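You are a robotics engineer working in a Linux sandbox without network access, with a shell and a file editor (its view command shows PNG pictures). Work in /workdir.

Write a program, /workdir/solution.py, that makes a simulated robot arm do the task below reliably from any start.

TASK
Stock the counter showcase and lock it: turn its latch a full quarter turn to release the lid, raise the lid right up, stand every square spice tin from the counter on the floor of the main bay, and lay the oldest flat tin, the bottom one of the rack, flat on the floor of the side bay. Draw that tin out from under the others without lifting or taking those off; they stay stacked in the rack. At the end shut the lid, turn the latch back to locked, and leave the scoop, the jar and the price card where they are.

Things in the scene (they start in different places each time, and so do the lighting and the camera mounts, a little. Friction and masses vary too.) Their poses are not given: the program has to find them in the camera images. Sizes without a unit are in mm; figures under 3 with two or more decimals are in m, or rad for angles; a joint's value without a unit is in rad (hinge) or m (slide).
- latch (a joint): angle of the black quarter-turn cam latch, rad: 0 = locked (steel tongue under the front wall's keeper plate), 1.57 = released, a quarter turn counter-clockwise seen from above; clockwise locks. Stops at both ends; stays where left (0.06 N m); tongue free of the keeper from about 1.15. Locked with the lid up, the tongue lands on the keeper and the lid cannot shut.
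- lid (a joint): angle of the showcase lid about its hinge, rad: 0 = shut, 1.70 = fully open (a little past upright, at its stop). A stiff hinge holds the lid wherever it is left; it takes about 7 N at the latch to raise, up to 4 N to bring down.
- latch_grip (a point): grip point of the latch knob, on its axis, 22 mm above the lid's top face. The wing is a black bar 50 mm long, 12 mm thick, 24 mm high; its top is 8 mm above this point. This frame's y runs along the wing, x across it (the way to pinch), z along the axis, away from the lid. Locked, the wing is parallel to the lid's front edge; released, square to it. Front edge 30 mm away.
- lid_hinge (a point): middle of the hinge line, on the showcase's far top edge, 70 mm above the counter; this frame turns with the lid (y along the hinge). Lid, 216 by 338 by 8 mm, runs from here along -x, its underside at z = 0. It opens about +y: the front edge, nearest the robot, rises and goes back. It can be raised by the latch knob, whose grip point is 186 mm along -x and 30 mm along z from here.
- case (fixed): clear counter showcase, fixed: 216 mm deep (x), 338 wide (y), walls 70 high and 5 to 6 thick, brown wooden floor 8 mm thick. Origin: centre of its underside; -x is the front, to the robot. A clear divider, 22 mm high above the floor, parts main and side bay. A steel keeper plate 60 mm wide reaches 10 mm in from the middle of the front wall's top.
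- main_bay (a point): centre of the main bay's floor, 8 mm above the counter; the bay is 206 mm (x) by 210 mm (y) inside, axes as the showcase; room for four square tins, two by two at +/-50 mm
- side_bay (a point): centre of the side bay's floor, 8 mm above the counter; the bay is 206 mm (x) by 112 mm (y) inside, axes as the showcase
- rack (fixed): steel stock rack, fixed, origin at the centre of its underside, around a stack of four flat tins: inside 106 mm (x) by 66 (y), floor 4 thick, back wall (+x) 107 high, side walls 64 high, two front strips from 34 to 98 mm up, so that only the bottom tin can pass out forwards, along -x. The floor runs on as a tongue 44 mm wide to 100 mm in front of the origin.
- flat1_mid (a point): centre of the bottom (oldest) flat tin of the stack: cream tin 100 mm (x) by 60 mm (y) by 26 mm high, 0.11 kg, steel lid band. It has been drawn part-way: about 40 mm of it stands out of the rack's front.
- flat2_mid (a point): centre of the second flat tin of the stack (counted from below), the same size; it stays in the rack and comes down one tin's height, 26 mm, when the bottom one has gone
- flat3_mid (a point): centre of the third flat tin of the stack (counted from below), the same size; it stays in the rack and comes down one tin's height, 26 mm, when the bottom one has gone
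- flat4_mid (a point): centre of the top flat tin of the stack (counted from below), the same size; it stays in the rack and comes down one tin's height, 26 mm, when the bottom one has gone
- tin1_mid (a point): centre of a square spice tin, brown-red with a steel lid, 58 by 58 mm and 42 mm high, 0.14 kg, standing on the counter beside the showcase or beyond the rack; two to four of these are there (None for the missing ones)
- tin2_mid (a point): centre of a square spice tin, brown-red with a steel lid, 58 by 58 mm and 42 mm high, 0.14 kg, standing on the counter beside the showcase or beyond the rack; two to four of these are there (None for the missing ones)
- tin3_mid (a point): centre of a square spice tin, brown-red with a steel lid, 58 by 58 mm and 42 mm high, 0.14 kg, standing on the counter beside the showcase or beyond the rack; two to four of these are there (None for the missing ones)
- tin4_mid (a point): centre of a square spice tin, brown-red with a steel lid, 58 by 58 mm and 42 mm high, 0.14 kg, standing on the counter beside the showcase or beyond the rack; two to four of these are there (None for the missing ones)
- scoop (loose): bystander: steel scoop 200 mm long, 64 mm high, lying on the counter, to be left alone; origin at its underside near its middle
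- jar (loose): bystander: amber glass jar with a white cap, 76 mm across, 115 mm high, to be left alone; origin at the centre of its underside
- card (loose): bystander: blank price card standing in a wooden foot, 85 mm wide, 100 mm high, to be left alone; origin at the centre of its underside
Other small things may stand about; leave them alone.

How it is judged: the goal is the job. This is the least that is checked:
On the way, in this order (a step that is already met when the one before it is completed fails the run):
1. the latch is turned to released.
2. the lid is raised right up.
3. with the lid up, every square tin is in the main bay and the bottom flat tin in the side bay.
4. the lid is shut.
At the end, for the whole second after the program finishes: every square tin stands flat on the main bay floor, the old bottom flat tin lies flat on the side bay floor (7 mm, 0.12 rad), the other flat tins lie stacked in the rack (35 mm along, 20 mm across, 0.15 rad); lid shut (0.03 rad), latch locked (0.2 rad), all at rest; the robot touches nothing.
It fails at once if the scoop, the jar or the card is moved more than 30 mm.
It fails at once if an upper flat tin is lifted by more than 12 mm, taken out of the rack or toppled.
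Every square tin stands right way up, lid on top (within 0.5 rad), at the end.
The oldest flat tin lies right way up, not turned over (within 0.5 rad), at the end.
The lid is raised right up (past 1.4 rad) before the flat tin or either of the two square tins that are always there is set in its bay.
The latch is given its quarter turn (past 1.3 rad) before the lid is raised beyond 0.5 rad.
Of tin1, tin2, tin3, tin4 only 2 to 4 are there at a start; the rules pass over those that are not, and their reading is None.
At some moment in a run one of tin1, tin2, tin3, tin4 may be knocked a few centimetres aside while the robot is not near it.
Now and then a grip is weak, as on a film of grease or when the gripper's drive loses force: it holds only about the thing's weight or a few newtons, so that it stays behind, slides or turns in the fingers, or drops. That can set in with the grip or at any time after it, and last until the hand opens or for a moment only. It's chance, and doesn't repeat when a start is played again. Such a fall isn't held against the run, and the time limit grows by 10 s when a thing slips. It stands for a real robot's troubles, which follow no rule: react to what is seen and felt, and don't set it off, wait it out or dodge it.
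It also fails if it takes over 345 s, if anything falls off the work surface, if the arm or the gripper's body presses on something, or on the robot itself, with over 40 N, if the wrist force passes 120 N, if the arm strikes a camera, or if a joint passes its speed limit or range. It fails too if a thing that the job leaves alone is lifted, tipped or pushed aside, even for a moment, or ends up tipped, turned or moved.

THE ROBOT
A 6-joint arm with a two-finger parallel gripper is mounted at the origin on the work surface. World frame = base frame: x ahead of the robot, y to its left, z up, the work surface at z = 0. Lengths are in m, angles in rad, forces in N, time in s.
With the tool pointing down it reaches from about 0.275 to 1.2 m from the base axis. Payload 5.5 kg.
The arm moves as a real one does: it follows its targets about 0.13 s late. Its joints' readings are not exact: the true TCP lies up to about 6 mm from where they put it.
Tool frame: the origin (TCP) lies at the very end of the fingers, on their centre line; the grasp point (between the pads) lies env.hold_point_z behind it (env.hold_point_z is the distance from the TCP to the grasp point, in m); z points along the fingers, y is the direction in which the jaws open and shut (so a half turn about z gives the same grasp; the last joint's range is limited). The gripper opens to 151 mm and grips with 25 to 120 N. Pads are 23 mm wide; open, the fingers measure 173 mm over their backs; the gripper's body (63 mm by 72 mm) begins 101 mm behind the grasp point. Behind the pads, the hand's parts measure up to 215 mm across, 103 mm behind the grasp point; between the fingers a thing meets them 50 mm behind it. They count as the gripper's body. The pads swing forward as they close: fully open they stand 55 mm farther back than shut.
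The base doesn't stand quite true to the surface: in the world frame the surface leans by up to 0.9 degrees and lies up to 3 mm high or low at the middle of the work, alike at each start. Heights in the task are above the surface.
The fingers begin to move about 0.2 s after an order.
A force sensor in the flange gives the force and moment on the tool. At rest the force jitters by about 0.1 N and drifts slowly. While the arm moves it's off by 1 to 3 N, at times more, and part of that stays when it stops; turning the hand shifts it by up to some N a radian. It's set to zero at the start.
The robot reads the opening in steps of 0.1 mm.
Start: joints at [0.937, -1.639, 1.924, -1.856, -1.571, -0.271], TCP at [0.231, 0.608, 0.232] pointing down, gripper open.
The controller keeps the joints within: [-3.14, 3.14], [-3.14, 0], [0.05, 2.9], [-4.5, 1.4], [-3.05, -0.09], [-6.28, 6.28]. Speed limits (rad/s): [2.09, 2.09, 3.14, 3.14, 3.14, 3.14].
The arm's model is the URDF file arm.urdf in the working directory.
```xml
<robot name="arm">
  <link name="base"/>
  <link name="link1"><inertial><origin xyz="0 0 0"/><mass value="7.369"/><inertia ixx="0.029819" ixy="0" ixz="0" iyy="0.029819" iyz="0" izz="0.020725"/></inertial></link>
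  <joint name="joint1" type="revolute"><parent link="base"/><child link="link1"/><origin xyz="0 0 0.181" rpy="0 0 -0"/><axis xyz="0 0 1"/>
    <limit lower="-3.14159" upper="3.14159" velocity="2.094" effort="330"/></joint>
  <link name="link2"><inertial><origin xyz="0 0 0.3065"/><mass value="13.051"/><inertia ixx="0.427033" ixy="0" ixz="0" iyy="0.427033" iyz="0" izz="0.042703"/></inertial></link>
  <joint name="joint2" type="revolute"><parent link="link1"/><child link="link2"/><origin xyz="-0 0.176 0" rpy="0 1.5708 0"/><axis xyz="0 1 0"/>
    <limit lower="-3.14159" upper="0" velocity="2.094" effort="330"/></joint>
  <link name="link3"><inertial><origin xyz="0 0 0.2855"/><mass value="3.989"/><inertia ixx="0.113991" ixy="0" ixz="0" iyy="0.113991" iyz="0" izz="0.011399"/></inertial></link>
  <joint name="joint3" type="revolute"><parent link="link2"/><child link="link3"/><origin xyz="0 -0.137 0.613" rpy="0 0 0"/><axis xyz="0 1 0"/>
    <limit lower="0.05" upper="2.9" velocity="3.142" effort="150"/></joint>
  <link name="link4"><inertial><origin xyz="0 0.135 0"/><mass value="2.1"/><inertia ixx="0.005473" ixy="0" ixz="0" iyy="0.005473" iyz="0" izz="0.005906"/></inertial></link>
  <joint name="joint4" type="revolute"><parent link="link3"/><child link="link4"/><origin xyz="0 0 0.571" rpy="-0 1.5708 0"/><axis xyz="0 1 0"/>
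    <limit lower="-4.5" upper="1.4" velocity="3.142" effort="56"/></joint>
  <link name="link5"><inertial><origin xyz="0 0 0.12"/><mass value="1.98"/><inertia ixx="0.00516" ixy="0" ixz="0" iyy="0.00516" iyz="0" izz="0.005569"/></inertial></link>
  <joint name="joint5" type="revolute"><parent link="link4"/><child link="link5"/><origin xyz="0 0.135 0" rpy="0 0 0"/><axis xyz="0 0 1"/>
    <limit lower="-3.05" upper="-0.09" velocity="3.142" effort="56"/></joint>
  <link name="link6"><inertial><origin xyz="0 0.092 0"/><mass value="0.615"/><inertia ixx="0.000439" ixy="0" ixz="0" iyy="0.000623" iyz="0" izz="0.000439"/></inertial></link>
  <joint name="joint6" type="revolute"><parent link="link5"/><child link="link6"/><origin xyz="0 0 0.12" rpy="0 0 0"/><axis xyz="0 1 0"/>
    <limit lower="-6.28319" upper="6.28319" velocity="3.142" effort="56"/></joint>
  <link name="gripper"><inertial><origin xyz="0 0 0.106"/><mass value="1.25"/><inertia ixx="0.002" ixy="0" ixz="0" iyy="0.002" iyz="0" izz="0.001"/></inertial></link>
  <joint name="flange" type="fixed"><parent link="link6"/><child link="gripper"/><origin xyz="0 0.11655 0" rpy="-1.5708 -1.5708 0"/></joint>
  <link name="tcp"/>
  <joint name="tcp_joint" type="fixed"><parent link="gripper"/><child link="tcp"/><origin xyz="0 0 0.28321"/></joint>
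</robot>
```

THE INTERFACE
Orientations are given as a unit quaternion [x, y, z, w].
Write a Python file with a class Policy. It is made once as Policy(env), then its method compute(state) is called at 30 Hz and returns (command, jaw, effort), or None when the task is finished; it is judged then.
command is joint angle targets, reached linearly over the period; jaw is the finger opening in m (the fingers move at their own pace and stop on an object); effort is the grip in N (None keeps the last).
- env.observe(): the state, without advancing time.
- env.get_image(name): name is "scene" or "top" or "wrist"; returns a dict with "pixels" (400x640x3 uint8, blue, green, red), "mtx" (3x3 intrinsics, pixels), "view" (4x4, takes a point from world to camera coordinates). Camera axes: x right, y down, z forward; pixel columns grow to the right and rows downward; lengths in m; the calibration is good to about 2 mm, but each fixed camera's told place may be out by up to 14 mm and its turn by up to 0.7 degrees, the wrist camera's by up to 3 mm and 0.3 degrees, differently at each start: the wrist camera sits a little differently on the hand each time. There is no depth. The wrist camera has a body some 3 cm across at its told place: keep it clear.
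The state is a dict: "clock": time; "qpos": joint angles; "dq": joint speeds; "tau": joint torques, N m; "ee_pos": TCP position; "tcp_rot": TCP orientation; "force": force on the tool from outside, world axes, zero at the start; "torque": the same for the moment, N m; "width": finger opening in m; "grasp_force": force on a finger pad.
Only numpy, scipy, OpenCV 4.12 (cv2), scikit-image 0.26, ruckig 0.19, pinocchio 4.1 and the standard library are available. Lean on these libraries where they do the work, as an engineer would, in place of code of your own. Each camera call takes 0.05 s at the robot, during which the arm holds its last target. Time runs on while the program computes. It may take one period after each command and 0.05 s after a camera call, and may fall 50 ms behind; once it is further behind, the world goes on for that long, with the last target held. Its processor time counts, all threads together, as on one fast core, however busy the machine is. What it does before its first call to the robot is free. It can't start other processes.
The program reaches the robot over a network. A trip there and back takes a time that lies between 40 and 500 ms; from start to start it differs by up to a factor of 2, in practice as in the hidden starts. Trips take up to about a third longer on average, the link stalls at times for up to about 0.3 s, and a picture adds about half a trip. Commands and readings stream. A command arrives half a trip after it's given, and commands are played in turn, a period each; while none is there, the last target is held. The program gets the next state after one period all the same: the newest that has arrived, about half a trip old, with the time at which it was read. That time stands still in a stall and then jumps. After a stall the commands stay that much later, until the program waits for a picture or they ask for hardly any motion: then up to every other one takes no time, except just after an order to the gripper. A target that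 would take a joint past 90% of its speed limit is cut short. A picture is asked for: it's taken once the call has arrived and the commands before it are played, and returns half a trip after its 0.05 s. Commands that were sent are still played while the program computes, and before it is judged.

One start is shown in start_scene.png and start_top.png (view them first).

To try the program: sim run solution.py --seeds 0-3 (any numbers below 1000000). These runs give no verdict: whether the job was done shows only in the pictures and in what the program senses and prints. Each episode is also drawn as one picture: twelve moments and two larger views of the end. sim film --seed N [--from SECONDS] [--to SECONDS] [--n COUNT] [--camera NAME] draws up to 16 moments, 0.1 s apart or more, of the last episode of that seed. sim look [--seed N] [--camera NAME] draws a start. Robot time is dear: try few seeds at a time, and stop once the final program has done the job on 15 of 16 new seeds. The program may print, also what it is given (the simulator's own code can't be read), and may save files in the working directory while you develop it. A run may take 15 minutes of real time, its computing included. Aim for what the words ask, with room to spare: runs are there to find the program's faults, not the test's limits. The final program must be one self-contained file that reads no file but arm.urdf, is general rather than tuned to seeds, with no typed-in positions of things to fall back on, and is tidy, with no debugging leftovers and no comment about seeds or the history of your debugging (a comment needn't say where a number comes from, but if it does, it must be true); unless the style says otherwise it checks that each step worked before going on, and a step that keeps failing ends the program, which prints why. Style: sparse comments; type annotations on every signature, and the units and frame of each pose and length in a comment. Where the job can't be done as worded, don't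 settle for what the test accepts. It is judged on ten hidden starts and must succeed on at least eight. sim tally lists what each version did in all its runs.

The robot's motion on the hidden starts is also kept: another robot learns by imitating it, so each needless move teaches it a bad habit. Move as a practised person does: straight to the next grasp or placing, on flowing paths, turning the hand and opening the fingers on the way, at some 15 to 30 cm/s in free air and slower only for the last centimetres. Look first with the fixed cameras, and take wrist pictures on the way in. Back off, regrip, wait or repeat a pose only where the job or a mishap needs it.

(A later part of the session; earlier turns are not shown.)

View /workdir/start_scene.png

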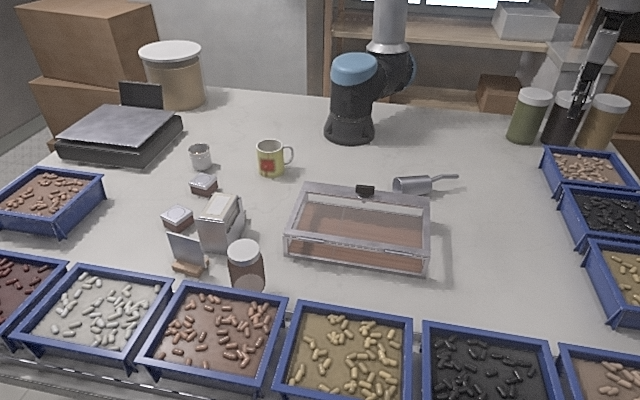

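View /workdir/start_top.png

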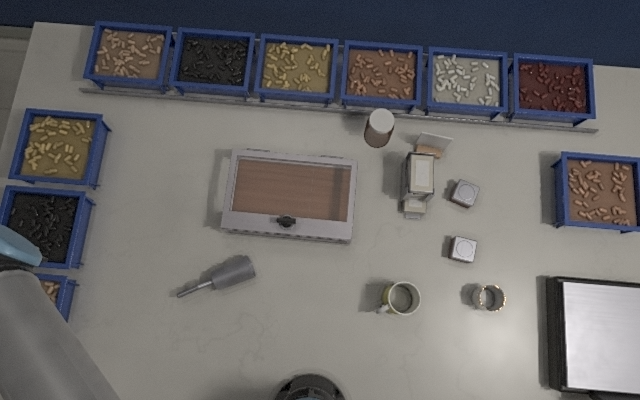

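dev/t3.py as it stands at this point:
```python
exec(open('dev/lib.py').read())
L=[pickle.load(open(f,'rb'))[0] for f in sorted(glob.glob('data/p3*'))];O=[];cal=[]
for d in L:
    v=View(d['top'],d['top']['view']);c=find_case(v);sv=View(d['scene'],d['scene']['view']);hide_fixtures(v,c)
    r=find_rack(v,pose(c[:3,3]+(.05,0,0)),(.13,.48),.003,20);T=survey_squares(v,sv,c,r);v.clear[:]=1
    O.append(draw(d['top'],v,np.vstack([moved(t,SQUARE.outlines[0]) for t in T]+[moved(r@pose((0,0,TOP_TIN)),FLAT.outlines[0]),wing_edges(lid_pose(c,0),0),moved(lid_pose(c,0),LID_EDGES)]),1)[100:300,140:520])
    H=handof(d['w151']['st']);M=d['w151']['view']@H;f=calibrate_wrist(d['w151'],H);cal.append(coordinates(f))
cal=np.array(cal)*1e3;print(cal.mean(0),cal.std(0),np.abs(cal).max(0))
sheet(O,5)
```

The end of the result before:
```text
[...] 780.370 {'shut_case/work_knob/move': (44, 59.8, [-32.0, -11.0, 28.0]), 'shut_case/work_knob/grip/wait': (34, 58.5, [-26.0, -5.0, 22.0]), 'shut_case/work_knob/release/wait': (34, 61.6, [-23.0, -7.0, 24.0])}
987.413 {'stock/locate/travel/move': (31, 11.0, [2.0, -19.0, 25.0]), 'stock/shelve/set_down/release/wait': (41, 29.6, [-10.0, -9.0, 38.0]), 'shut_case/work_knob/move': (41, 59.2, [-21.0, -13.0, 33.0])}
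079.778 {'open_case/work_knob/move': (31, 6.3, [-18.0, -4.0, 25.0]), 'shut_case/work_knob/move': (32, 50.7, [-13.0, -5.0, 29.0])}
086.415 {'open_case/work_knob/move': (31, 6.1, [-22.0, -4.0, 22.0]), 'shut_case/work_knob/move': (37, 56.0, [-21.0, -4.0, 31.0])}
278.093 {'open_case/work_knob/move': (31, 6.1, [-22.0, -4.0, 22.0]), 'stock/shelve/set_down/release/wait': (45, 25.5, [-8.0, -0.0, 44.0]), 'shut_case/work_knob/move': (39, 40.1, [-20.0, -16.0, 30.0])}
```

```bash
cd /workdir; sim run dev/run.py --seeds 202 | grep -v drawn; cat > dev/peaks.py <<'E'
exec(open('dev/lib.py').read())
for k in range(-int(sys.argv[1]),0):
    r=Run(k);F=np.array([l[0]['force'] for l in r.log]);n=np.linalg.norm(F,axis=1);out={}
    for l,x in zip(r.log,n):
        key=l[3]
        if x>25 and x>out.get(key,(0,))[0]: out[key]=(round(x),round(l[0]['clock'],1),l[0]['force'].round().tolist())
    print(r.f[-11:-4],out)
E
python3 dev/peaks.py 1; python3 -c "
exec(open('dev/lib.py').read()); Run('278.093').table(24.9,25.8,1); print(); Run('987.413').table(10.2,11.4,1)"
```

```text
seed 202: ran (61.88 s, 1.0 s of it while the program computed)
  peaks (forces smoothed over 0.04 s; joint_speed as a share of its limit): {'wrist_N': 56.92, 'joint_speed': 0.52}
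  printed:
    Done: 4 square tins and the flat tin are locked in the showcase.
    data/r_1799223565.531.pkl case [ 0.5304  0.1087  0.0019  0.0417 -0.0043 -0.0013] [('s', [46.0, 101.0, 30.0], 1), ('s', [-42.0, 87.0, 29.0], 1), ('s', [41.0, 31.0, 29.0], 1), ('s', [-43.0, 5.0, 30.0], 1), ('f', [1.0, -98.0, 22.0], 1)] lid 0.030 latch 0.00
    pics 4:open_case 10:work_knob 12:locate 16:bay 19:locate 23:bay 27:locate 32:bay 36:locate 41:bay 45:draw 48:shelve 52:check_bays 60:work_knob
    events []
1 run
565.531 {'open_case/work_knob/move': (60, 5.9, [-43.0, -7.0, 41.0]), 'open_case/work_knob/release/wait': (28, 8.8, [-8.0, -25.0, -11.0]), 'stock/shelve/set_down/release/wait': (32, 42.3, [-8.0, -3.0, 31.0]), 'shut_case/work_knob/move': (52, 57.7, [-23.0, -22.0, 42.0])}
 24.92 [504.1 122.1  31.1] [-0.08 -0.  ] F [-3.4  2.   0.4] w 57.0/46 g 35 stock/shelve/set_down/lower/move 1.68 0.33
 24.95 [504.1 122.1  29.4] [-0.08 -0.  ] F [-3.3  1.1 -0. ] w 57.0/46 g 35 stock/shelve/set_down/lower/move 1.68 0.33
 24.98 [504.1 122.1  28. ] [-0.08 -0.  ] F [-2.5 -0.1 -1. ] w 57.0/46 g 35 stock/shelve/set_down/lower/move 1.68 0.33
 25.02 [504.1 122.1  26.7] [-0.08 -0.  ] F [-1.2  0.5 -1.9] w 57.0/46 g 35 stock/shelve/set_down/lower/move 1.68 0.33
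 25.05 [504.1 122.1  25.4] [-0.08 -0.  ] F [-1.1  0.2 -1.6] w 57.0/46 g 35 stock/shelve/set_down/lower/move 1.68 0.33
 25.08 [504.1 122.1  24.3] [-0.08 -0.  ] F [-1.7 -0.2 -1.4] w 57.0/46 g 35 stock/shelve/set_down/lower/move 1.68 0.33
 25.12 [504.1 122.1  23.5] [-0.08 -0.  ] F [-1.7  1.1 -0.9] w 57.0/46 g 35 stock/shelve/set_down/lower/move 1.68 0.33
 25.15 [504.1 122.1  22.9] [-0.08 -0.  ] F [-1.9  0.2 -0.6] w 57.0/46 g 35 stock/shelve/set_down/lower/move 1.68 0.33
 25.18 [504.1 122.1  22.6] [-0.08 -0.  ] F [-1.6  0.4 -1. ] w 57.0/46 g 35 stock/shelve/set_down/lower/move 1.68 0.33
 25.22 [504.1 122.1  22.5] [-0.08 -0.  ] F [-1.7 -0.4 -1.5] w 57.0/46 g 35 stock/shelve/set_down/lower/move 1.68 0.33
 25.25 [504.1 122.1  22.5] [-0.08 -0.  ] F [-2.8  0.1 -1.2] w 57.0/65 g 35 stock/shelve/set_down/release/wait 1.68 0.33
 25.27 [504.1 122.1  22.5] [-0.08 -0.  ] F [-3.2 -0.5 -1.1] w 57.0/65 g 35 stock/shelve/set_down/release/wait 1.68 0.33
 25.32 [504.1 122.1  22.5] [-0.08 -0.  ] F [-7.4  0.4 33.1] w 57.0/65 g 38 stock/shelve/set_down/release/wait 1.68 0.33
 25.35 [504.1 122.1  22.5] [-0.08 -0.  ] F [-7.7  0.7 36.7] w 57.0/65 g 39 stock/shelve/set_down/release/wait 1.68 0.33
 25.38 [504.1 122.1  22.5] [-0.08 -0.  ] F [-7.1 -1.3 36.1] w 57.0/65 g 39 stock/shelve/set_down/release/wait 1.68 0.33
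 25.42 [504.1 122.1  22.5] [-0.08 -0.  ] F [-7.7 -0.  42.4] w 57.0/65 g 39 stock/shelve/set_down/release/wait 1.68 0.33
 25.45 [504.1 122.1  22.5] [-0.08 -0.  ] F [-9.  -0.6 43.4] w 57.0/65 g 40 stock/shelve/set_down/release/wait 1.68 0.33
 25.48 [504.1 122.1  22.5] [-0.08 -0.  ] F [-8.4 -0.5 43.7] w 57.0/65 g 39 stock/shelve/set_down/release/wait 1.68 0.33
 25.51 [504.1 122.1  22.5] [-0.08 -0.  ] F [-8.4 -0.3 44.2] w 57.0/65 g 39 stock/shelve/set_down/release/wait 1.68 0.33
 25.55 [504.1 122.1  22.6] [-0.08 -0.  ] F [-0.5 -0.   1.1] w 59.7/65 g 0 stock/draw/travel/move 1.68 0.33
 25.58 [504.1 122.1  23. ] [-0.08 -0.  ] F [-2.4 -0.2 -0.1] w 64.1/65 g 0 stock/draw/travel/move 1.68 0.33
 25.62 [504.1 122.1  23.9] [-0.08 -0.  ] F [-2.3  0.3  0.2] w 65.0/65 g 0 stock/draw/travel/move 1.68 0.33
 25.65 [504.1 122.1  25.5] [-0.08 -0.  ] F [-2.1 -0.   0.3] w 65.0/65 g 0 stock/draw/travel/move 1.68 0.33
 25.68 [504.1 122.1  28. ] [-0.08 -0.  ] F [-2.5  0.  -0. ] w 65.0/65 g 0 stock/draw/travel/move 1.68 0.33
 25.72 [504.1 122.1  31.5] [-0.08 -0.  ] F [-2.2  0.4  0.1] w 65.0/65 g 0 stock/draw/travel/move 1.68 0.33
 25.75 [504.1 122.1  36. ] [-0.08 -0.  ] F [-2.4  0.1 -0.1] w 65.0/65 g 0 stock/draw/travel/move 1.68 0.33
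 25.78 [504.1 122.1  41.5] [-0.08 -0.  ] F [-2.2  0.2 -0.7] w 65.0/65 g 0 stock/draw/travel/move 1.68 0.33

 10.22 [709.1 120.9 305.8] [0.01 0.66] F [ 0.6 -9.8  2.5] w 36.0/36 g 0 stock/locate/travel/move 1.67 1.57
 10.26 [703.3 124.5 307.9] [0.01 0.65] F [  1.1 -10.7   2.4] w 36.0/36 g 0 stock/locate/travel/move 1.67 1.57
 10.28 [697.3 128.4 310.1] [0.01 0.63] F [  1.4 -10.6   2.5] w 36.0/36 g 0 stock/locate/travel/move 1.67 1.57
 10.32 [691.  132.6 312. ] [0.01 0.62] F [  1.3 -11.    2.4] w 36.0/36 g 0 stock/locate/travel/move 1.67 1.57
 10.35 [684.9 137.1 313.6] [0.01 0.6 ] F [  1.1 -11.8   3.2] w 36.0/36 g 0 stock/locate/travel/move 1.67 1.57
 10.39 [679.1 141.7 314.5] [0.01 0.59] F [  1.1 -12.3   3.3] w 36.0/36 g 0 stock/locate/travel/move 1.67 1.57
 10.43 [673.7 146.6 314.6] [0.01 0.57] F [  0.5 -10.3   2.4] w 36.0/36 g 0 stock/locate/travel/move 1.67 1.57
 10.44 [668.8 151.7 313.8] [0.02 0.56] F [  0.4 -10.6   3.3] w 36.0/36 g 0 stock/locate/travel/move 1.67 1.57
 10.48 [664.3 157.2 312.2] [0.02 0.54] F [ -0.1 -11.1   3.5] w 36.0/84 g 0 stock/locate/travel/move 1.67 1.57
 10.52 [660.3 162.8 309.7] [0.02 0.53] F [  0.2 -11.8   2.9] w 36.0/84 g 0 stock/locate/travel/move 1.67 1.57
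 10.55 [656.7 168.7 306.4] [0.03 0.51] F [ -0.3 -10.5   3.5] w 36.0/84 g 0 stock/locate/travel/move 1.67 1.57
 10.57 [653.4 174.8 302.4] [0.03 0.5 ] F [ -0.2 -10.5   4.5] w 36.0/84 g 0 stock/locate/travel/move 1.67 1.57
 10.62 [650.3 181.  298.1] [0.04 0.48] F [ -1.9 -10.1   3.5] w 36.0/84 g 0 stock/locate/travel/move 1.67 1.57
 10.65 [647.5 187.2 293.5] [0.04 0.47] F [-1.3 -9.7  3.7] w 36.0/84 g 0 stock/locate/travel/move 1.67 1.57
 10.69 [644.7 193.4 288.8] [0.05 0.45] F [-1.4 -9.9  3.6] w 36.0/84 g 0 stock/locate/travel/move 1.67 1.57
 10.72 [641.9 199.7 284.1] [0.05 0.44] F [ -1.3 -11.3   4.3] w 36.0/84 g 0 stock/locate/travel/move 1.67 1.57
 10.75 [639.1 205.9 279.4] [0.06 0.43] F [ -1.5 -10.5   4.8] w 36.0/84 g 0 stock/locate/travel/move 1.67 1.57
 10.78 [636.3 212.1 274.8] [0.06 0.41] F [-1.2 -9.   3.7] w 36.0/84 g 0 stock/locate/travel/move 1.67 1.57
 10.81 [633.5 218.3 270.1] [0.07 0.4 ] F [ -2.4 -10.6   3.4] w 37.5/84 g 0 stock/locate/travel/move 1.67 1.57
 10.86 [630.7 224.6 265.4] [0.07 0.38] F [-2.3 -9.9  3.9] w 45.0/84 g 0 stock/locate/travel/move 1.67 1.57
 10.88 [627.9 230.8 260.7] [0.08 0.37] F [ -1.7 -10.3   4.3] w 49.0/84 g 0 stock/locate/travel/move 1.67 1.57
 10.93 [625.2 237.  256. ] [0.09 0.35] F [-2.1 -9.2  3.2] w 55.7/84 g 0 stock/locate/travel/move 1.67 1.57
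 10.96 [622.4 243.2 251.3] [0.09 0.34] F [ -1.2 -10.7   1.8] w 61.0/84 g 0 stock/locate/travel/move 1.67 1.57
 10.98 [619.6 249.4 246.6] [0.1  0.33] F [  2.  -18.7  24.8] w 65.0/84 g 11 stock/locate/travel/move 1.67 1.57
 11.03 [616.8 255.7 241.9] [0.1  0.31] F [ -0.2 -10.1   1.9] w 71.6/84 g 0 stock/locate/travel/move 1.67 1.57
 11.04 [614.  261.9 237.3] [0.11 0.3 ] F [ -2.2 -10.6   1.1] w 74.4/84 g 0 stock/locate/travel/move 1.67 1.57
 11.08 [611.2 268.1 232.6] [0.11 0.28] F [ -2.4 -10.1   1.6] w 81.0/84 g 0 stock/locate/travel/move 1.67 1.57
 11.12 [608.4 274.3 227.9] [0.12 0.27] F [ -3.  -10.1   2.4] w 83.8/84 g 0 stock/locate/travel/move 1.67 1.57
 11.15 [605.6 280.5 223.2] [0.12 0.26] F [-1.9 -9.4  2.5] w 83.9/84 g 0 stock/locate/travel/move 1.67 1.57
 11.18 [602.9 286.8 218.5] [0.13 0.24] F [-2.  -9.4  2.4] w 83.9/84 g 0 stock/locate/travel/move 1.67 1.57
 11.22 [600.1 293.  213.8] [0.13 0.23] F [-3.1 -9.7  3.2] w 83.9/84 g 0 stock/locate/travel/move 1.67 1.57
 11.25 [597.3 299.2 209.1] [0.14 0.21] F [-3.2 -9.1  3.7] w 83.9/84 g 0 stock/locate/travel/move 1.67 1.57
 11.29 [594.5 305.4 204.5] [0.15 0.2 ] F [ -3.1 -10.7   2.7] w 83.9/84 g 0 stock/locate/travel/move 1.67 1.57
 11.32 [591.7 311.7 199.8] [0.15 0.19] F [ -2.8 -11.5   3.2] w 83.9/84 g 0 stock/locate/travel/move 1.67 1.57
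 11.35 [588.9 317.9 195.1] [0.16 0.17] F [-2.4 -9.7  2.4] w 83.9/84 g 0 stock/locate/travel/move 1.67 1.57
 11.39 [586.1 324.1 190.4] [0.16 0.16] F [ -2.1 -12.5   2.5] w 83.9/84 g 0 stock/locate/travel/move 1.67 1.57
```

```bash
cd /workdir; cat > dev/t11.py <<'E'
exec(open('dev/lib.py').read());np.set_printoptions(precision=0,linewidth=220)
A=np.arange(.1,1.7,.15)
for ph in ('open_case/work_knob/move','shut_case/work_knob/move'):
  print(ph,(A*100))
  for k in range(-int(sys.argv[1]),0):
    r=Run(k);c=r.pics[4]['case'] if 'open' in ph else r.pics[-1]['case'];rows=[];F0=None
    for st,co,j,w,l,la in r.log:
        if w==ph and st['grasp_force']==0 and not rows: F0=st['force']
        if w==ph and st['grasp_force']>10 and F0 is not None:
            h=handof(st)@pose((0,0,.0105));p=apply(np.linalg.inv(c),h[:3,3])-HINGE;a=np.arctan2(p[2],-p[0])-np.arctan2(.0315,.186)
            u=p*(1,0,1)/np.hypot(p[0],p[2]);f=c[:3,:3].T@(st['force']-F0)
            if a>.03: rows.append((a,f@u,np.hypot(p[0],p[2])-np.hypot(.186,.0315),f[1],st['grasp_force']))
    if len(rows)<10: continue
    R=np.array(sorted(rows));print(r.f[-11:-4],'Fr',np.interp(A,R[:,0],R[:,1]),'dr(.1mm)',np.interp(A,R[:,0],R[:,2])[::2]*1e4,'Fy',np.interp(A,R[:,0],R[:,3])[::2],'g',R[:,4].max().round())
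E
python3 dev/t11.py 15
cat > dev/t12.py <<'E'
exec(open('dev/lib.py').read())
for k in range(-int(sys.argv[1]),0):
    r=Run(k);c=r.pics[-1]['case'];rk=r.pics[-1]['rack'];out={}
    B={'lid':[(lid_pose(c,a)@pose((-.108,0,.004)),(.216,.338,.008)) for a in (1.66,1.7)]+[(lid_pose(c,1.68)@pose((-.186,0,.01)),(.05,.03,.056))],'rack':[(rk,RACK_BOX)],'wall':[(c@pose(a),b) for a,b in CASE_BOXES[2:7]]}
    for st,co,j,w,l,la in r.log[::2]:
        if not w.startswith('stock'): continue
        P=apply(handof(st),hand_points(st['width']))
        for n,b in B.items():
            d=clearance(P,b);key=n+':'+'/'.join(w.split('/')[-3:-1])
            if d<(.015 if n=='lid' else .005) and d<out.get(key,(1e3,))[0]/1e3: out[key]=(round(d*1e3,1),round(st['clock'],1))
    print(r.f[-11:-4],out)
E
python3 dev/t12.py 15
```

```text
open_case/work_knob/move [ 10.  25.  40.  55.  70.  85. 100. 115. 130. 145. 160.]
215.509 Fr [11. 15. 16. 14. 12.  9.  6.  6.  6.  5.  8.] dr(.1mm) [ 6. -1. -5. -6. -6. -4.] Fy [-11. -10. -12. -12. -14. -14.] g 28.0
230.434 Fr [11. 16. 13. 11.  6.  2. -1. -3. -4. -4. -3.] dr(.1mm) [ 10.  -0.  -6.  -9. -10. -10.] Fy [-0. -2. -3. -4. -5. -6.] g 28.0
269.674 Fr [ 7. 11.  8.  5. -2. -3. -5. -7. -8. -8. -6.] dr(.1mm) [ 15.   2.  -4.  -7.  -9. -10.] Fy [1. 2. 3. 4. 4. 5.] g 27.0
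300.312 Fr [ 9. 12. 10.  7.  2.  0. -1. -2. -3. -2.  0.] dr(.1mm) [ 7. -3. -7. -8. -8. -6.] Fy [-6. -5. -6. -5. -5. -5.] g 28.0
319.269 Fr [ 3.  6.  4. -1. -3. -5. -7. -8. -6. -6. -3.] dr(.1mm) [ 8. -2. -7. -9. -9. -9.] Fy [4. 6. 5. 4. 2. 1.] g 27.0
329.428 Fr [16. 20. 17. 13.  9.  5.  0. -1. -4. -4. -0.] dr(.1mm) [18.  4. -4. -7. -8. -9.] Fy [-18. -19. -20. -22. -22. -20.] g 27.0
358.659 Fr [ 0.  5.  7.  3.  5.  1. -0. -1. -1. -1. -1.] dr(.1mm) [ 3. -3. -6. -7. -8. -8.] Fy [-2.  1. -2. -2. -2. -3.] g 28.0
394.273 Fr [17. 19. 17.  7.  5.  1. -2. -4. -6. -6. -5.] dr(.1mm) [ 20.   2.  -3.  -8. -10. -11.] Fy [-20. -19. -21. -20. -20. -18.] g 26.0
759.539 Fr [13. 20. 22. 21. 10. 12.  9.  4.  2.  1.  1.] dr(.1mm) [14.  5.  3. -3. -5. -7.] Fy [-14. -17. -17. -17. -17. -16.] g 29.0
780.370 Fr [5. 4. 8. 9. 7. 8. 6. 3. 1. 0. 0.] dr(.1mm) [ 5.  1.  2. -4. -6. -6.] Fy [-5. -6. -8. -4. -5. -4.] g 29.0
987.413 Fr [ 6. 10. 10.  8.  5.  5.  2.  1. -0.  1.  0.] dr(.1mm) [ 4. -2. -6. -7. -8. -8.] Fy [-11.  -9. -11. -10.  -9.  -9.] g 28.0
079.778 Fr [ 7. 12.  9.  6.  2. -1. -4. -4. -5. -7. -5.] dr(.1mm) [ 10.  -0.  -6.  -8. -10. -10.] Fy [-6. -5. -3. -4. -4. -5.] g 27.0
086.415 Fr [ 9. 13. 10.  5.  1. -4. -3. -9. -6. -5. -4.] dr(.1mm) [  9.  -3.  -8. -11. -11. -11.] Fy [ -8.  -9. -11. -12. -13. -12.] g 27.0
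278.093 Fr [ 9. 13. 10.  5.  1. -4. -3. -9. -6. -5. -4.] dr(.1mm) [  9.  -3.  -8. -11. -11. -11.] Fy [ -8.  -9. -11. -12. -13. -12.] g 27.0
565.531 Fr [23. 24. 19. 10.  5. -1. -4. -6. -8. -9. -7.] dr(.1mm) [ 21.   4.  -5.  -9. -11. -12.] Fy [-21. -22. -22. -25. -24. -23.] g 27.0
shut_case/work_knob/move [ 10.  25.  40.  55.  70.  85. 100. 115. 130. 145. 160.]
215.509 Fr [ 7. 15. 18. 17. 18. 16. 14. 13. 12. 11. 12.] dr(.1mm) [-1. -4. -2.  0.  2. -0.] Fy [-5. -5. -5. -6. -5. -7.] g 33.0
230.434 Fr [ 9. 16. 17. 17. 16. 15. 11. 10. 11. 11. 11.] dr(.1mm) [-3. -6. -4. -2.  2. -0.] Fy [-3. -5. -4. -7. -7. -6.] g 34.0
269.674 Fr [ 8. 15. 17. 18. 16. 15. 10.  8.  8. 10. 12.] dr(.1mm) [-4. -6. -4. -2.  1. -0.] Fy [-11. -10.  -9.  -8.  -7.  -5.] g 38.0
300.312 Fr [ 6. 12. 13. 11.  7.  3.  1. -1. -3.  4.  8.] dr(.1mm) [-3. -7. -7. -6. -4. -2.] Fy [-1.  1.  2.  3.  2.  2.] g 37.0
319.269 Fr [11. 15. 15. 13.  9.  4. -0. -5. -6. -4.  8.] dr(.1mm) [-4. -8. -8. -8. -7. -1.] Fy [-10. -10.  -8. -10.  -7.  -7.] g 42.0
329.428 Fr [-2.  5.  6.  7.  6.  4.  3.  3.  3.  8. 13.] dr(.1mm) [-10. -11.  -8.  -6.  -2.   1.] Fy [-13. -17. -18. -18. -18. -16.] g 38.0
358.659 Fr [ 2. 10. 11. 11.  8.  4.  3.  1. -0.  5.  9.] dr(.1mm) [-6. -8. -7. -6. -3. -2.] Fy [-1. -0.  1.  1.  1. -1.] g 41.0
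394.273 Fr [ 3.  9.  9.  7.  5. -0. -2. -4. -5. -0.  9.] dr(.1mm) [-10. -12. -11. -10.  -7.  -0.] Fy [-17. -19. -18. -18. -18. -16.] g 41.0
759.539 Fr [-3.  6.  9. 15. 17. 11.  7.  2.  3.  7. 13.] dr(.1mm) [-9. -8. -0.  0. -2.  1.] Fy [-12. -14. -13. -16. -16. -14.] g 39.0
780.370 Fr [ 8. 14. 19. 23. 20. 14. 16. 18. 14. 11. 13.] dr(.1mm) [-3. -3.  3.  4.  3.  1.] Fy [-12. -13. -14. -13. -14. -12.] g 28.0
987.413 Fr [ 4. 10. 11.  8.  7.  5. -1. -3. -4. -2.  8.] dr(.1mm) [-7. -9. -7. -7. -6. -1.] Fy [-6. -5. -5. -5. -5. -4.] g 45.0
079.778 Fr [ 3.  5. 11. 10. 11.  9.  7.  7.  6.  6. 10.] dr(.1mm) [-4. -7. -5. -3.  0. -1.] Fy [-7. -5. -5. -4. -4. -5.] g 32.0
086.415 Fr [ 3. 10. 13. 13. 14. 13. 11. 11. 10.  9. 10.] dr(.1mm) [-4. -6. -4. -1.  2.  0.] Fy [ -8.  -9. -11. -13. -12. -12.] g 33.0
278.093 Fr [ 2. 10. 12. 11.  9.  7.  5.  3.  6.  8. 11.] dr(.1mm) [-5. -8. -7. -4. -0.  2.] Fy [-18. -21. -23. -23. -23. -20.] g 36.0
565.531 Fr [ 3.  4.  9.  7. -3. -1. -1. -4. -4. -2.  8.] dr(.1mm) [ -8. -10.  -6.  -8.  -6.   1.] Fy [-21. -23. -26. -26. -28. -25.] g 40.0
215.509 {}
230.434 {}
269.674 {'lid:locate/travel': (12.5, 10.5)}
300.312 {'lid:locate/travel': (10.7, 10.4)}
319.269 {'lid:locate/travel': (4.6, 10.4)}
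329.428 {'lid:locate/travel': (7.1, 10.7)}
358.659 {'lid:locate/travel': (13.3, 10.4)}
394.273 {'lid:locate/travel': (13.3, 10.8), 'rack:shelve/haul': (-0.2, 40.0)}
759.539 {'lid:locate/travel': (6.2, 17.7)}
780.370 {'lid:locate/travel': (12.3, 18.4)}
987.413 {'lid:locate/travel': (-1.2, 11.0)}
079.778 {'lid:locate/travel': (-0.5, 11.1)}
086.415 {'lid:locate/travel': (14.6, 10.6)}
278.093 {'lid:locate/travel': (14.1, 10.5)}
565.531 {'lid:locate/travel': (12.6, 10.9)}
```

```bash
cd /workdir; python3 -c "
exec(open('dev/lib.py').read()); r=Run('565.531'); r.table(3.4,6.8,2); print(); r.table(54.6,60,2)" | cut -c1-110
```

```text
  3.59 [453.7 120.1 204.6] [-1.53 -0.  ] F [-1.1  0.1  0.2] w 60.0/36 g 0 open_case/work_knob/move 0.00 0.03
  3.66 [453.7 119.2 200.6] [-1.53 -0.  ] F [-1.2  0.2 -0.4] w 60.0/36 g 0 open_case/work_knob/move 0.00 0.03
  3.73 [453.8 117.6 192.8] [-1.52 -0.  ] F [-0.9  0.2  0.3] w 60.0/36 g 0 open_case/work_knob/move 0.00 0.03
  3.78 [453.9 115.1 181.1] [-1.52 -0.  ] F [-1.5  0.2  0.4] w 60.0/36 g 0 open_case/work_knob/move 0.00 0.03
  3.87 [454.  111.8 165.9] [-1.51 -0.  ] F [-1.9  0.9  1. ] w 55.0/36 g 0 open_case/work_knob/move 0.00 0.03
  3.93 [454.1 108.5 149.2] [-1.5 -0. ] F [-2.2  1.   2. ] w 44.4/36 g 0 open_case/work_knob/move 0.00 0.03
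  4.00 [454.2 106.2 134.1] [-1.5 -0. ] F [-1.3  0.1  1.3] w 36.3/36 g 0 open_case/work_knob/move 0.00 0.03
  4.07 [454.3 105.1 122.1] [-1.5 -0. ] F [-3.   1.5  0.8] w 36.0/36 g 0 open_case/work_knob/move 0.00 0.03
  4.12 [454.3 104.7 112.6] [-1.5 -0. ] F [-2.5  0.1  0.1] w 36.0/36 g 0 open_case/work_knob/move 0.00 0.03
  4.20 [454.4 104.7 104.5] [-1.5 -0. ] F [-2.9 -1.9 -0. ] w 36.0/36 g 0 open_case/work_knob/move 0.00 0.03
  4.27 [454.4 104.7  97.9] [-1.5 -0. ] F [-1.2 -1.1 -0.6] w 36.0/36 g 0 open_case/work_knob/move 0.00 0.03
  4.33 [454.4 104.7  94. ] [-1.5 -0. ] F [-1.3 -0.4 -1.3] w 36.0/36 g 0 open_case/work_knob/move 0.00 0.03
  4.40 [454.4 104.7  92.7] [-1.5 -0. ] F [-0.8  0.1 -0.7] w 36.0/36 g 0 open_case/work_knob/move 0.00 0.03
  4.47 [454.4 104.7  92.6] [-1.5 -0. ] F [-1.1 -0.   0.2] w 36.0/0 g 0 open_case/work_knob/grip/wait 0.00 0.03
  4.53 [454.4 104.7  92.6] [-1.5 -0. ] F [-1.4 -0.5 -0.4] w 36.0/0 g 0 open_case/work_knob/grip/wait 0.00 0.03
  4.59 [454.4 104.7  92.6] [-1.5 -0. ] F [-1.   0.1 -0.6] w 36.0/0 g 0 open_case/work_knob/grip/wait 0.00 0.03
  4.67 [454.4 104.7  92.6] [-1.5 -0. ] F [-1.5 -0.1 -0.2] w 36.0/0 g 0 open_case/work_knob/grip/wait 0.00 0.03
  4.72 [454.4 104.7  92.6] [-1.5 -0. ] F [-1.6 -0.2 -0.3] w 36.0/0 g 0 open_case/work_knob/grip/wait 0.00 0.03
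  4.80 [454.4 104.7  92.6] [-1.5 -0. ] F [-1.4  0.2 -0.2] w 32.2/0 g 0 open_case/work_knob/grip/wait 0.00 0.03
  4.87 [454.4 104.7  92.6] [-1.5 -0. ] F [-1.5  0.2  0. ] w 21.8/0 g 0 open_case/work_knob/grip/wait 0.00 0.03
  4.93 [454.4 104.7  92.6] [-1.49 -0.  ] F [-32.   -0.4  31.4] w 11.3/0 g 16 open_case/work_knob/move 0.00 0.0
  5.00 [454.4 104.7  92.6] [-1.49 -0.  ] F [-22.5   0.8  23.9] w 10.7/0 g 25 open_case/work_knob/move 0.00 0.0
  5.07 [454.4 104.7  92.6] [-1.46 -0.  ] F [-22.7   0.7  23.8] w 10.7/0 g 25 open_case/work_knob/move 0.00 0.0
  5.12 [454.4 104.7  92.6] [-1.42 -0.  ] F [-22.5   0.7  24. ] w 10.7/0 g 25 open_case/work_knob/move 0.00 0.0
  5.20 [454.4 104.7  92.6] [-1.35 -0.  ] F [-22.6   0.6  23.5] w 10.7/0 g 25 open_case/work_knob/move 0.00 0.0
  5.27 [454.4 104.7  92.6] [-1.25 -0.  ] F [-23.7   0.4  24.8] w 10.7/0 g 25 open_case/work_knob/move 0.00 0.0
  5.33 [454.4 104.7  92.6] [-1.15 -0.  ] F [-24.2   1.3  24.7] w 10.7/0 g 25 open_case/work_knob/move 0.00 0.0
  5.39 [454.4 104.7  92.6] [-1.04 -0.  ] F [-25.5   0.7  26.2] w 10.7/0 g 25 open_case/work_knob/move 0.00 0.0
  5.46 [454.4 104.7  92.6] [-0.93 -0.  ] F [-26.9   1.8  28.2] w 10.7/0 g 25 open_case/work_knob/move 0.00 0.0
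  5.53 [454.4 104.7  92.6] [-0.82 -0.  ] F [-30.1   1.6  30.2] w 10.7/0 g 26 open_case/work_knob/move 0.00 0.0
  5.60 [454.4 104.7  92.6] [-0.71 -0.  ] F [-31.5   0.2  33.2] w 10.7/0 g 26 open_case/work_knob/move 0.00 0.0
  5.65 [454.4 104.7  92.6] [-0.6 -0. ] F [-34.3   0.1  32.8] w 10.7/0 g 26 open_case/work_knob/move 0.00 0.03
  5.73 [454.4 104.7  92.6] [-0.49 -0.  ] F [-36.2  -1.7  36. ] w 10.7/0 g 27 open_case/work_knob/move 0.00 0.0
  5.78 [454.4 104.7  92.6] [-0.38 -0.  ] F [-38.1  -2.6  38.2] w 10.7/0 g 27 open_case/work_knob/move 0.00 0.0
  5.86 [454.4 104.7  92.6] [-0.27 -0.  ] F [-40.   -4.4  40.2] w 10.7/0 g 27 open_case/work_knob/move 0.00 0.0
  5.93 [454.4 104.7  92.6] [-0.17 -0.  ] F [-42.8  -7.3  41.3] w 10.7/0 g 27 open_case/work_knob/move 0.00 0.0
  6.00 [454.4 104.7  92.6] [-0.08 -0.  ] F [-41.  -10.1  37.2] w 10.7/0 g 27 open_case/work_knob/move 0.00 0.0
  6.07 [454.4 104.7  92.6] [-0.02 -0.  ] F [-40.9 -12.3  37.5] w 10.7/0 g 27 open_case/work_knob/move 0.00 0.0
  6.12 [454.4 104.7  92.6] [ 0.02 -0.  ] F [-42.2 -13.   36.7] w 10.7/0 g 27 open_case/work_knob/move 0.00 0.0
  6.18 [454.4 104.7  92.6] [ 0.04 -0.  ] F [-40.7 -13.7  35.9] w 10.7/0 g 27 open_case/work_knob/move 0.00 0.0
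  6.26 [454.4 104.7  92.6] [ 0.04 -0.  ] F [-41.4 -15.4  35.8] w 10.7/0 g 27 open_case/work_knob/move 0.00 0.0
  6.33 [454.5 104.7  92.7] [ 0.04 -0.  ] F [-39.7 -17.6  35.4] w 10.7/0 g 27 open_case/work_knob/move 0.00 0.0
  6.39 [454.7 104.7  93.8] [ 0.04 -0.  ] F [-40.1 -17.8  36.4] w 10.7/0 g 27 open_case/work_knob/move 0.00 0.0
  6.46 [455.3 104.7  97.1] [0.04 0.01] F [-40.7 -17.8  35.6] w 10.7/0 g 27 open_case/work_knob/move 0.00 0.03
  6.53 [456.6 104.8 103.6] [0.04 0.02] F [-39.4 -17.6  33.1] w 10.7/0 g 26 open_case/work_knob/move 0.00 0.03
  6.59 [458.9 104.9 113. ] [0.04 0.04] F [-33.2 -19.8  17.1] w 10.7/0 g 24 open_case/work_knob/move 0.00 0.03
  6.67 [462.1 105.  124.1] [0.04 0.07] F [-21.6 -20.8  -3.5] w 10.4/0 g 25 open_case/work_knob/move 0.00 0.03
  6.73 [466.2 105.2 135.5] [0.04 0.1 ] F [-23.6 -21.5  -4.5] w 10.4/0 g 25 open_case/work_knob/move 0.00 0.03
  6.80 [471.1 105.4 146.7] [0.04 0.12] F [-26.4 -22.9  -4.2] w 10.4/0 g 25 open_case/work_knob/move 0.00 0.03

 54.67 [667.3 114.7 249. ] [0.04 0.67] F [  6.4 -27.7   8.8] w 10.7/0 g 29 shut_case/work_knob/move 1.68 1.57
 54.73 [656.7 114.3 250.6] [0.04 0.64] F [  7.3 -27.5   9.2] w 10.7/0 g 29 shut_case/work_knob/move 1.68 1.57
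 54.79 [644.8 113.8 251.6] [0.04 0.62] F [ 10.4 -26.6   9.8] w 10.7/0 g 30 shut_case/work_knob/move 1.68 1.57
 54.87 [632.7 113.3 251.9] [0.04 0.59] F [ 11.7 -26.2   9.7] w 10.7/0 g 31 shut_case/work_knob/move 1.68 1.57
 54.92 [620.6 112.8 251.4] [0.04 0.56] F [ 11.9 -26.9   6.2] w 10.7/0 g 35 shut_case/work_knob/move 1.68 1.57
 54.99 [608.6 112.3 250. ] [0.04 0.53] F [ 11.7 -27.5   1.7] w 10.7/0 g 39 shut_case/work_knob/move 1.68 1.57
 55.07 [596.7 111.8 247.9] [0.04 0.51] F [ 11.6 -26.4  -1. ] w 10.7/0 g 39 shut_case/work_knob/move 1.68 1.57
 55.12 [584.9 111.3 245. ] [0.04 0.48] F [  8.5 -28.1  -1.9] w 10.7/0 g 37 shut_case/work_knob/move 1.68 1.57
 55.19 [573.4 110.8 241.3] [0.04 0.45] F [  7.5 -28.8  -3.3] w 10.7/0 g 35 shut_case/work_knob/move 1.68 1.57
 55.27 [562.1 110.3 236.9] [0.04 0.42] F [  7.8 -30.1  -2.8] w 10.7/0 g 34 shut_case/work_knob/move 1.68 1.57
 55.33 [551.2 109.9 231.7] [0.04 0.4 ] F [  7.8 -28.1  -2.5] w 10.7/0 g 33 shut_case/work_knob/move 1.68 1.57
 55.39 [540.6 109.4 225.9] [0.04 0.37] F [  8.1 -28.3  -1.9] w 10.6/0 g 33 shut_case/work_knob/move 1.68 1.57
 55.46 [530.4 109.  219.3] [0.04 0.34] F [  7.  -29.1  -1.2] w 10.6/0 g 32 shut_case/work_knob/move 1.68 1.57
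 55.53 [520.7 108.6 212.1] [0.04 0.31] F [  5.3 -28.4   0.8] w 10.6/0 g 31 shut_case/work_knob/move 1.68 1.57
 55.59 [511.4 108.2 204.2] [0.04 0.29] F [  5.1 -28.9  -0.4] w 10.6/0 g 30 shut_case/work_knob/move 1.68 1.57
 55.67 [502.7 107.8 195.8] [0.04 0.26] F [  5.3 -28.8   1.2] w 10.6/0 g 29 shut_case/work_knob/move 1.68 1.57
 55.72 [494.6 107.4 186.8] [0.04 0.23] F [  4.  -26.2   2.5] w 10.6/0 g 29 shut_case/work_knob/move 1.68 1.57
 55.72 [487.1 107.1 177.3] [0.04 0.2 ] F [  4.  -26.2   2.5] w 10.6/0 g 29 shut_case/work_knob/move 1.68 1.57
 55.72 [480.2 106.8 167.3] [0.04 0.18] F [  4.  -26.2   2.5] w 10.6/0 g 29 shut_case/work_knob/move 1.68 1.57
 55.92 [474.  106.5 156.9] [0.04 0.15] F [  2.8 -29.3  -2.4] w 10.6/0 g 26 shut_case/work_knob/move 1.68 1.57
 56.00 [468.5 106.3 146.1] [0.04 0.12] F [  5.2 -27.6   1.8] w 10.6/0 g 26 shut_case/work_knob/move 1.68 1.57
 56.06 [464.  106.1 136. ] [0.04 0.1 ] F [  1.7 -26.8   6.4] w 10.6/0 g 26 shut_case/work_knob/move 1.68 1.57
 56.12 [460.9 105.9 127.9] [0.04 0.08] F [ -1.  -26.1   7.7] w 10.6/0 g 26 shut_case/work_knob/move 1.68 1.57
 56.19 [459.  105.9 122.5] [0.04 0.06] F [ -2.8 -26.1   7. ] w 10.6/0 g 26 shut_case/work_knob/move 1.68 1.57
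 56.26 [457.8 105.8 118.3] [0.04 0.05] F [ -4.8 -25.7   8.6] w 10.6/0 g 25 shut_case/work_knob/move 1.68 1.57
 56.33 [456.4 105.7 113. ] [0.04 0.04] F [ -6.3 -26.    5.8] w 10.6/0 g 25 shut_case/work_knob/move 1.68 1.57
 56.40 [454.9 105.7 106.7] [0.04 0.03] F [ -6.  -25.7   4.7] w 10.6/0 g 25 shut_case/work_knob/move 1.68 1.57
 56.47 [453.6 105.6 101. ] [0.04 0.01] F [ -3.2 -25.9   2. ] w 10.6/0 g 25 shut_case/work_knob/move 1.68 1.57
 56.52 [452.8 105.6  96.7] [0.04 0.  ] F [ -0.8 -26.4   2.2] w 10.6/0 g 25 shut_case/work_knob/move 1.68 1.57
 56.59 [452.3 105.5  94.2] [ 0.04 -0.  ] F [  0.6 -24.4   1.6] w 10.6/0 g 25 shut_case/work_knob/move 1.68 1.5
 56.67 [452.1 105.5  93.4] [ 0.04 -0.  ] F [ -1.2 -24.9   4.6] w 10.6/0 g 25 shut_case/work_knob/move 1.68 1.5
 56.73 [452.1 105.5  93.3] [ 0.04 -0.  ] F [ -3.1 -24.    3.8] w 10.6/0 g 25 shut_case/work_knob/move 1.68 1.5
 56.79 [452.1 105.5  93.2] [ 0.04 -0.  ] F [ -1.9 -23.8   2.1] w 10.6/0 g 25 shut_case/work_knob/move 1.68 1.5
 56.86 [452.1 105.5  93. ] [ 0.04 -0.  ] F [ -1.1 -24.1   1.1] w 10.6/0 g 25 shut_case/work_knob/move 1.68 1.5
 56.93 [452.1 105.5  92.8] [ 0.04 -0.  ] F [  0.3 -23.3   1.3] w 10.4/0 g 25 shut_case/work_knob/move 1.68 1.5
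 57.00 [452.1 105.5  92.5] [ 0.04 -0.  ] F [  2.  -23.6   0.1] w 10.4/0 g 25 shut_case/work_knob/move 1.68 1.5
 57.06 [452.1 105.5  92.1] [ 0.04 -0.  ] F [  2.  -23.5   0.6] w 10.4/0 g 25 shut_case/work_knob/move 1.68 1.5
 57.13 [452.1 105.5  91.7] [ 0.04 -0.  ] F [  1.  -22.9   1.5] w 10.4/0 g 25 shut_case/work_knob/move 1.68 1.5
 57.20 [452.1 105.5  91.2] [ 0.04 -0.  ] F [  0.6 -22.4   1.4] w 10.4/0 g 25 shut_case/work_knob/move 1.68 1.5
 57.27 [452.1 105.5  90.7] [ 0.04 -0.  ] F [ -0.2 -22.7   1.3] w 10.4/0 g 25 shut_case/work_knob/move 1.68 1.5
 57.33 [452.1 105.5  90.3] [ 0.04 -0.  ] F [ -0.1 -22.7   1.7] w 10.4/0 g 25 shut_case/work_knob/move 1.68 1.5
 57.40 [452.1 105.5  89.8] [ 0.04 -0.  ] F [ -1.1 -23.3   2. ] w 10.4/0 g 25 shut_case/work_knob/move 1.68 1.5
 57.46 [452.1 105.5  89.3] [ 0.04 -0.  ] F [ -1.1 -23.4   2. ] w 10.4/0 g 25 shut_case/work_knob/move 1.68 1.5
 57.53 [452.6 104.4  91.2] [ 0.04 -0.  ] F [ -8.2 -22.4  16.3] w 10.6/0 g 27 shut_case/work_knob/move 1.68 1.5
 57.60 [452.8 103.9  92.1] [ 0.04 -0.  ] F [-13.7 -21.8  26.2] w 10.6/0 g 28 shut_case/work_knob/move 1.68 1.5
 57.66 [452.8 103.9  92.1] [ 0.03 -0.  ] F [-18.9 -21.4  35.3] w 10.6/0 g 30 shut_case/work_knob/move 1.68 1.5
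 57.73 [452.8 103.9  92.1] [ 0.01 -0.  ] F [-22.5 -21.6  41.6] w 10.6/0 g 31 shut_case/work_knob/move 1.68 1.5
 57.79 [452.8 104.   92.1] [-0.04 -0.  ] F [-19.  -18.6  30.9] w 10.6/0 g 29 shut_case/work_knob/move 1.68 1.5
 57.84 [452.8 104.1  92.1] [-0.11 -0.  ] F [-11.9 -15.3  16. ] w 10.6/0 g 27 shut_case/work_knob/move 1.68 1.5
 57.92 [452.7 104.1  92.1] [-0.2 -0. ] F [ -5.9 -13.2   5.6] w 10.4/0 g 25 shut_case/work_knob/move 1.68 1.57
 57.99 [452.7 104.3  92.1] [-0.31 -0.  ] F [ -3.8 -12.3   2.2] w 10.4/0 g 25 shut_case/work_knob/move 1.68 1.5
 58.06 [452.6 104.4  92.1] [-0.42 -0.  ] F [ -3.1 -11.3   1.1] w 10.4/0 g 25 shut_case/work_knob/move 1.68 1.5
 58.12 [452.5 104.5  92.1] [-0.53 -0.  ] F [ -2.2 -12.2   0.3] w 10.4/0 g 25 shut_case/work_knob/move 1.68 1.5
 58.19 [452.5 104.6  92.1] [-0.64 -0.  ] F [ -1.9 -12.8  -0.9] w 10.4/0 g 25 shut_case/work_knob/move 1.68 1.5
 58.27 [452.4 104.7  92.1] [-0.75 -0.  ] F [ -1.8 -11.9  -2.4] w 10.4/0 g 25 shut_case/work_knob/move 1.68 1.5
 58.33 [452.4 104.8  92.1] [-0.86 -0.  ] F [ -1.  -13.4  -2.2] w 10.4/0 g 25 shut_case/work_knob/move 1.68 1.5
 58.39 [452.3 104.9  92.1] [-0.97 -0.  ] F [  1.6 -14.1  -3.7] w 10.4/0 g 25 shut_case/work_knob/move 1.68 1.5
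 58.46 [452.3 105.1  92.1] [-1.08 -0.  ] F [  0.6 -16.   -4.7] w 10.4/0 g 25 shut_case/work_knob/move 1.68 1.5
 58.52 [452.2 105.2  92.1] [-1.18 -0.  ] F [  2.3 -15.5  -4.6] w 10.4/0 g 25 shut_case/work_knob/move 1.68 1.5
 58.59 [452.1 105.3  92.1] [-1.29 -0.  ] F [  0.9 -17.   -5.7] w 10.4/0 g 25 shut_case/work_knob/move 1.68 1.5
 58.66 [452.1 105.4  92.1] [-1.38 -0.  ] F [  2.1 -17.9  -4.9] w 10.4/0 g 25 shut_case/work_knob/move 1.68 1.5
 58.73 [452.1 105.5  92.1] [-1.45 -0.  ] F [  3.7 -18.6  -6.5] w 10.4/0 g 25 shut_case/work_knob/move 1.68 1.5
 58.80 [452.  105.5  92.1] [-1.5 -0. ] F [  4.6 -20.1  -7.4] w 10.4/0 g 25 shut_case/work_knob/move 1.68 1.57
 58.87 [452.  105.5  92.1] [-1.52 -0.  ] F [  3.7 -19.5  -7.9] w 10.4/0 g 25 shut_case/work_knob/move 1.68 1.5
 58.92 [452.  105.5  92.1] [-1.53 -0.  ] F [  3.5 -19.6  -9.1] w 10.4/0 g 25 shut_case/work_knob/move 1.68 1.5
 58.99 [452.  105.5  92.1] [-1.53 -0.  ] F [  5.6 -19.7  -6.5] w 10.4/36 g 25 shut_case/work_knob/release/wait
 59.07 [452.  105.5  92.1] [-1.53 -0.  ] F [  4.6 -20.2  -8. ] w 10.4/36 g 25 shut_case/work_knob/release/wait
 59.12 [452.  105.5  92.1] [-1.53 -0.  ] F [  5.  -20.5  -7.9] w 10.4/36 g 25 shut_case/work_knob/release/wait
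 59.20 [452.  105.5  92.1] [-1.53 -0.  ] F [  4.4 -21.5  -7.5] w 10.4/36 g 25 shut_case/work_knob/release/wait
 59.25 [452.  105.5  92.1] [-1.53 -0.  ] F [  4.6 -22.9  -7.3] w 10.4/36 g 25 shut_case/work_knob/release/wait
 59.33 [452.  105.5  92.1] [-1.53 -0.  ] F [  4.9 -21.9  -8. ] w 10.4/36 g 25 shut_case/work_knob/release/wait
 59.39 [452.  105.5  92.1] [-1.53 -0.  ] F [  5.1 -20.8  -7.3] w 11.0/36 g 17 shut_case/work_knob/release/wait
 59.46 [452.  105.5  92.7] [-1.53 -0.  ] F [-1.5  0.2 -0.3] w 20.7/36 g 0 shut_case/work_knob/move 1.68 1.57
 59.52 [452.  105.5  95.2] [-1.53 -0.  ] F [-1.7 -0.4 -0.4] w 31.5/36 g 0 shut_case/work_knob/move 1.68 1.57
 59.59 [452.  105.5 101.2] [-1.53 -0.  ] F [-1.9 -0.3 -0.7] w 35.9/36 g 0 shut_case/work_knob/move 1.68 1.57
 59.66 [451.9 105.6 111.1] [-1.53 -0.  ] F [-1.8 -0.5 -0.5] w 36.0/36 g 0 shut_case/work_knob/move 1.68 1.57
 59.73 [451.9 105.6 124.5] [-1.53 -0.  ] F [-1.5 -1.  -0.7] w 36.0/36 g 0 shut_case/work_knob/move 1.68 1.57
 59.79 [451.8 105.6 138.5] [-1.53 -0.  ] F [-1.4 -0.3 -2. ] w 36.0/36 g 0 shut_case/work_knob/move 1.68 1.57
 59.86 [451.8 105.6 149.9] [-1.53 -0.  ] F [-1.  -0.5 -0.9] w 36.0/36 g 0 shut_case/work_knob/move 1.68 1.57
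 59.92 [451.7 105.6 157.3] [-1.53 -0.  ] F [-0.9  0.2 -2. ] w 36.0/36 g 0 shut_case/work_knob/move 1.68 1.57
 59.99 [451.7 105.6 161. ] [-1.53 -0.  ] F [-1.   0.3 -2.3] w 36.0/36 g 0 shut_case/work_knob/move 1.68 1.57
```

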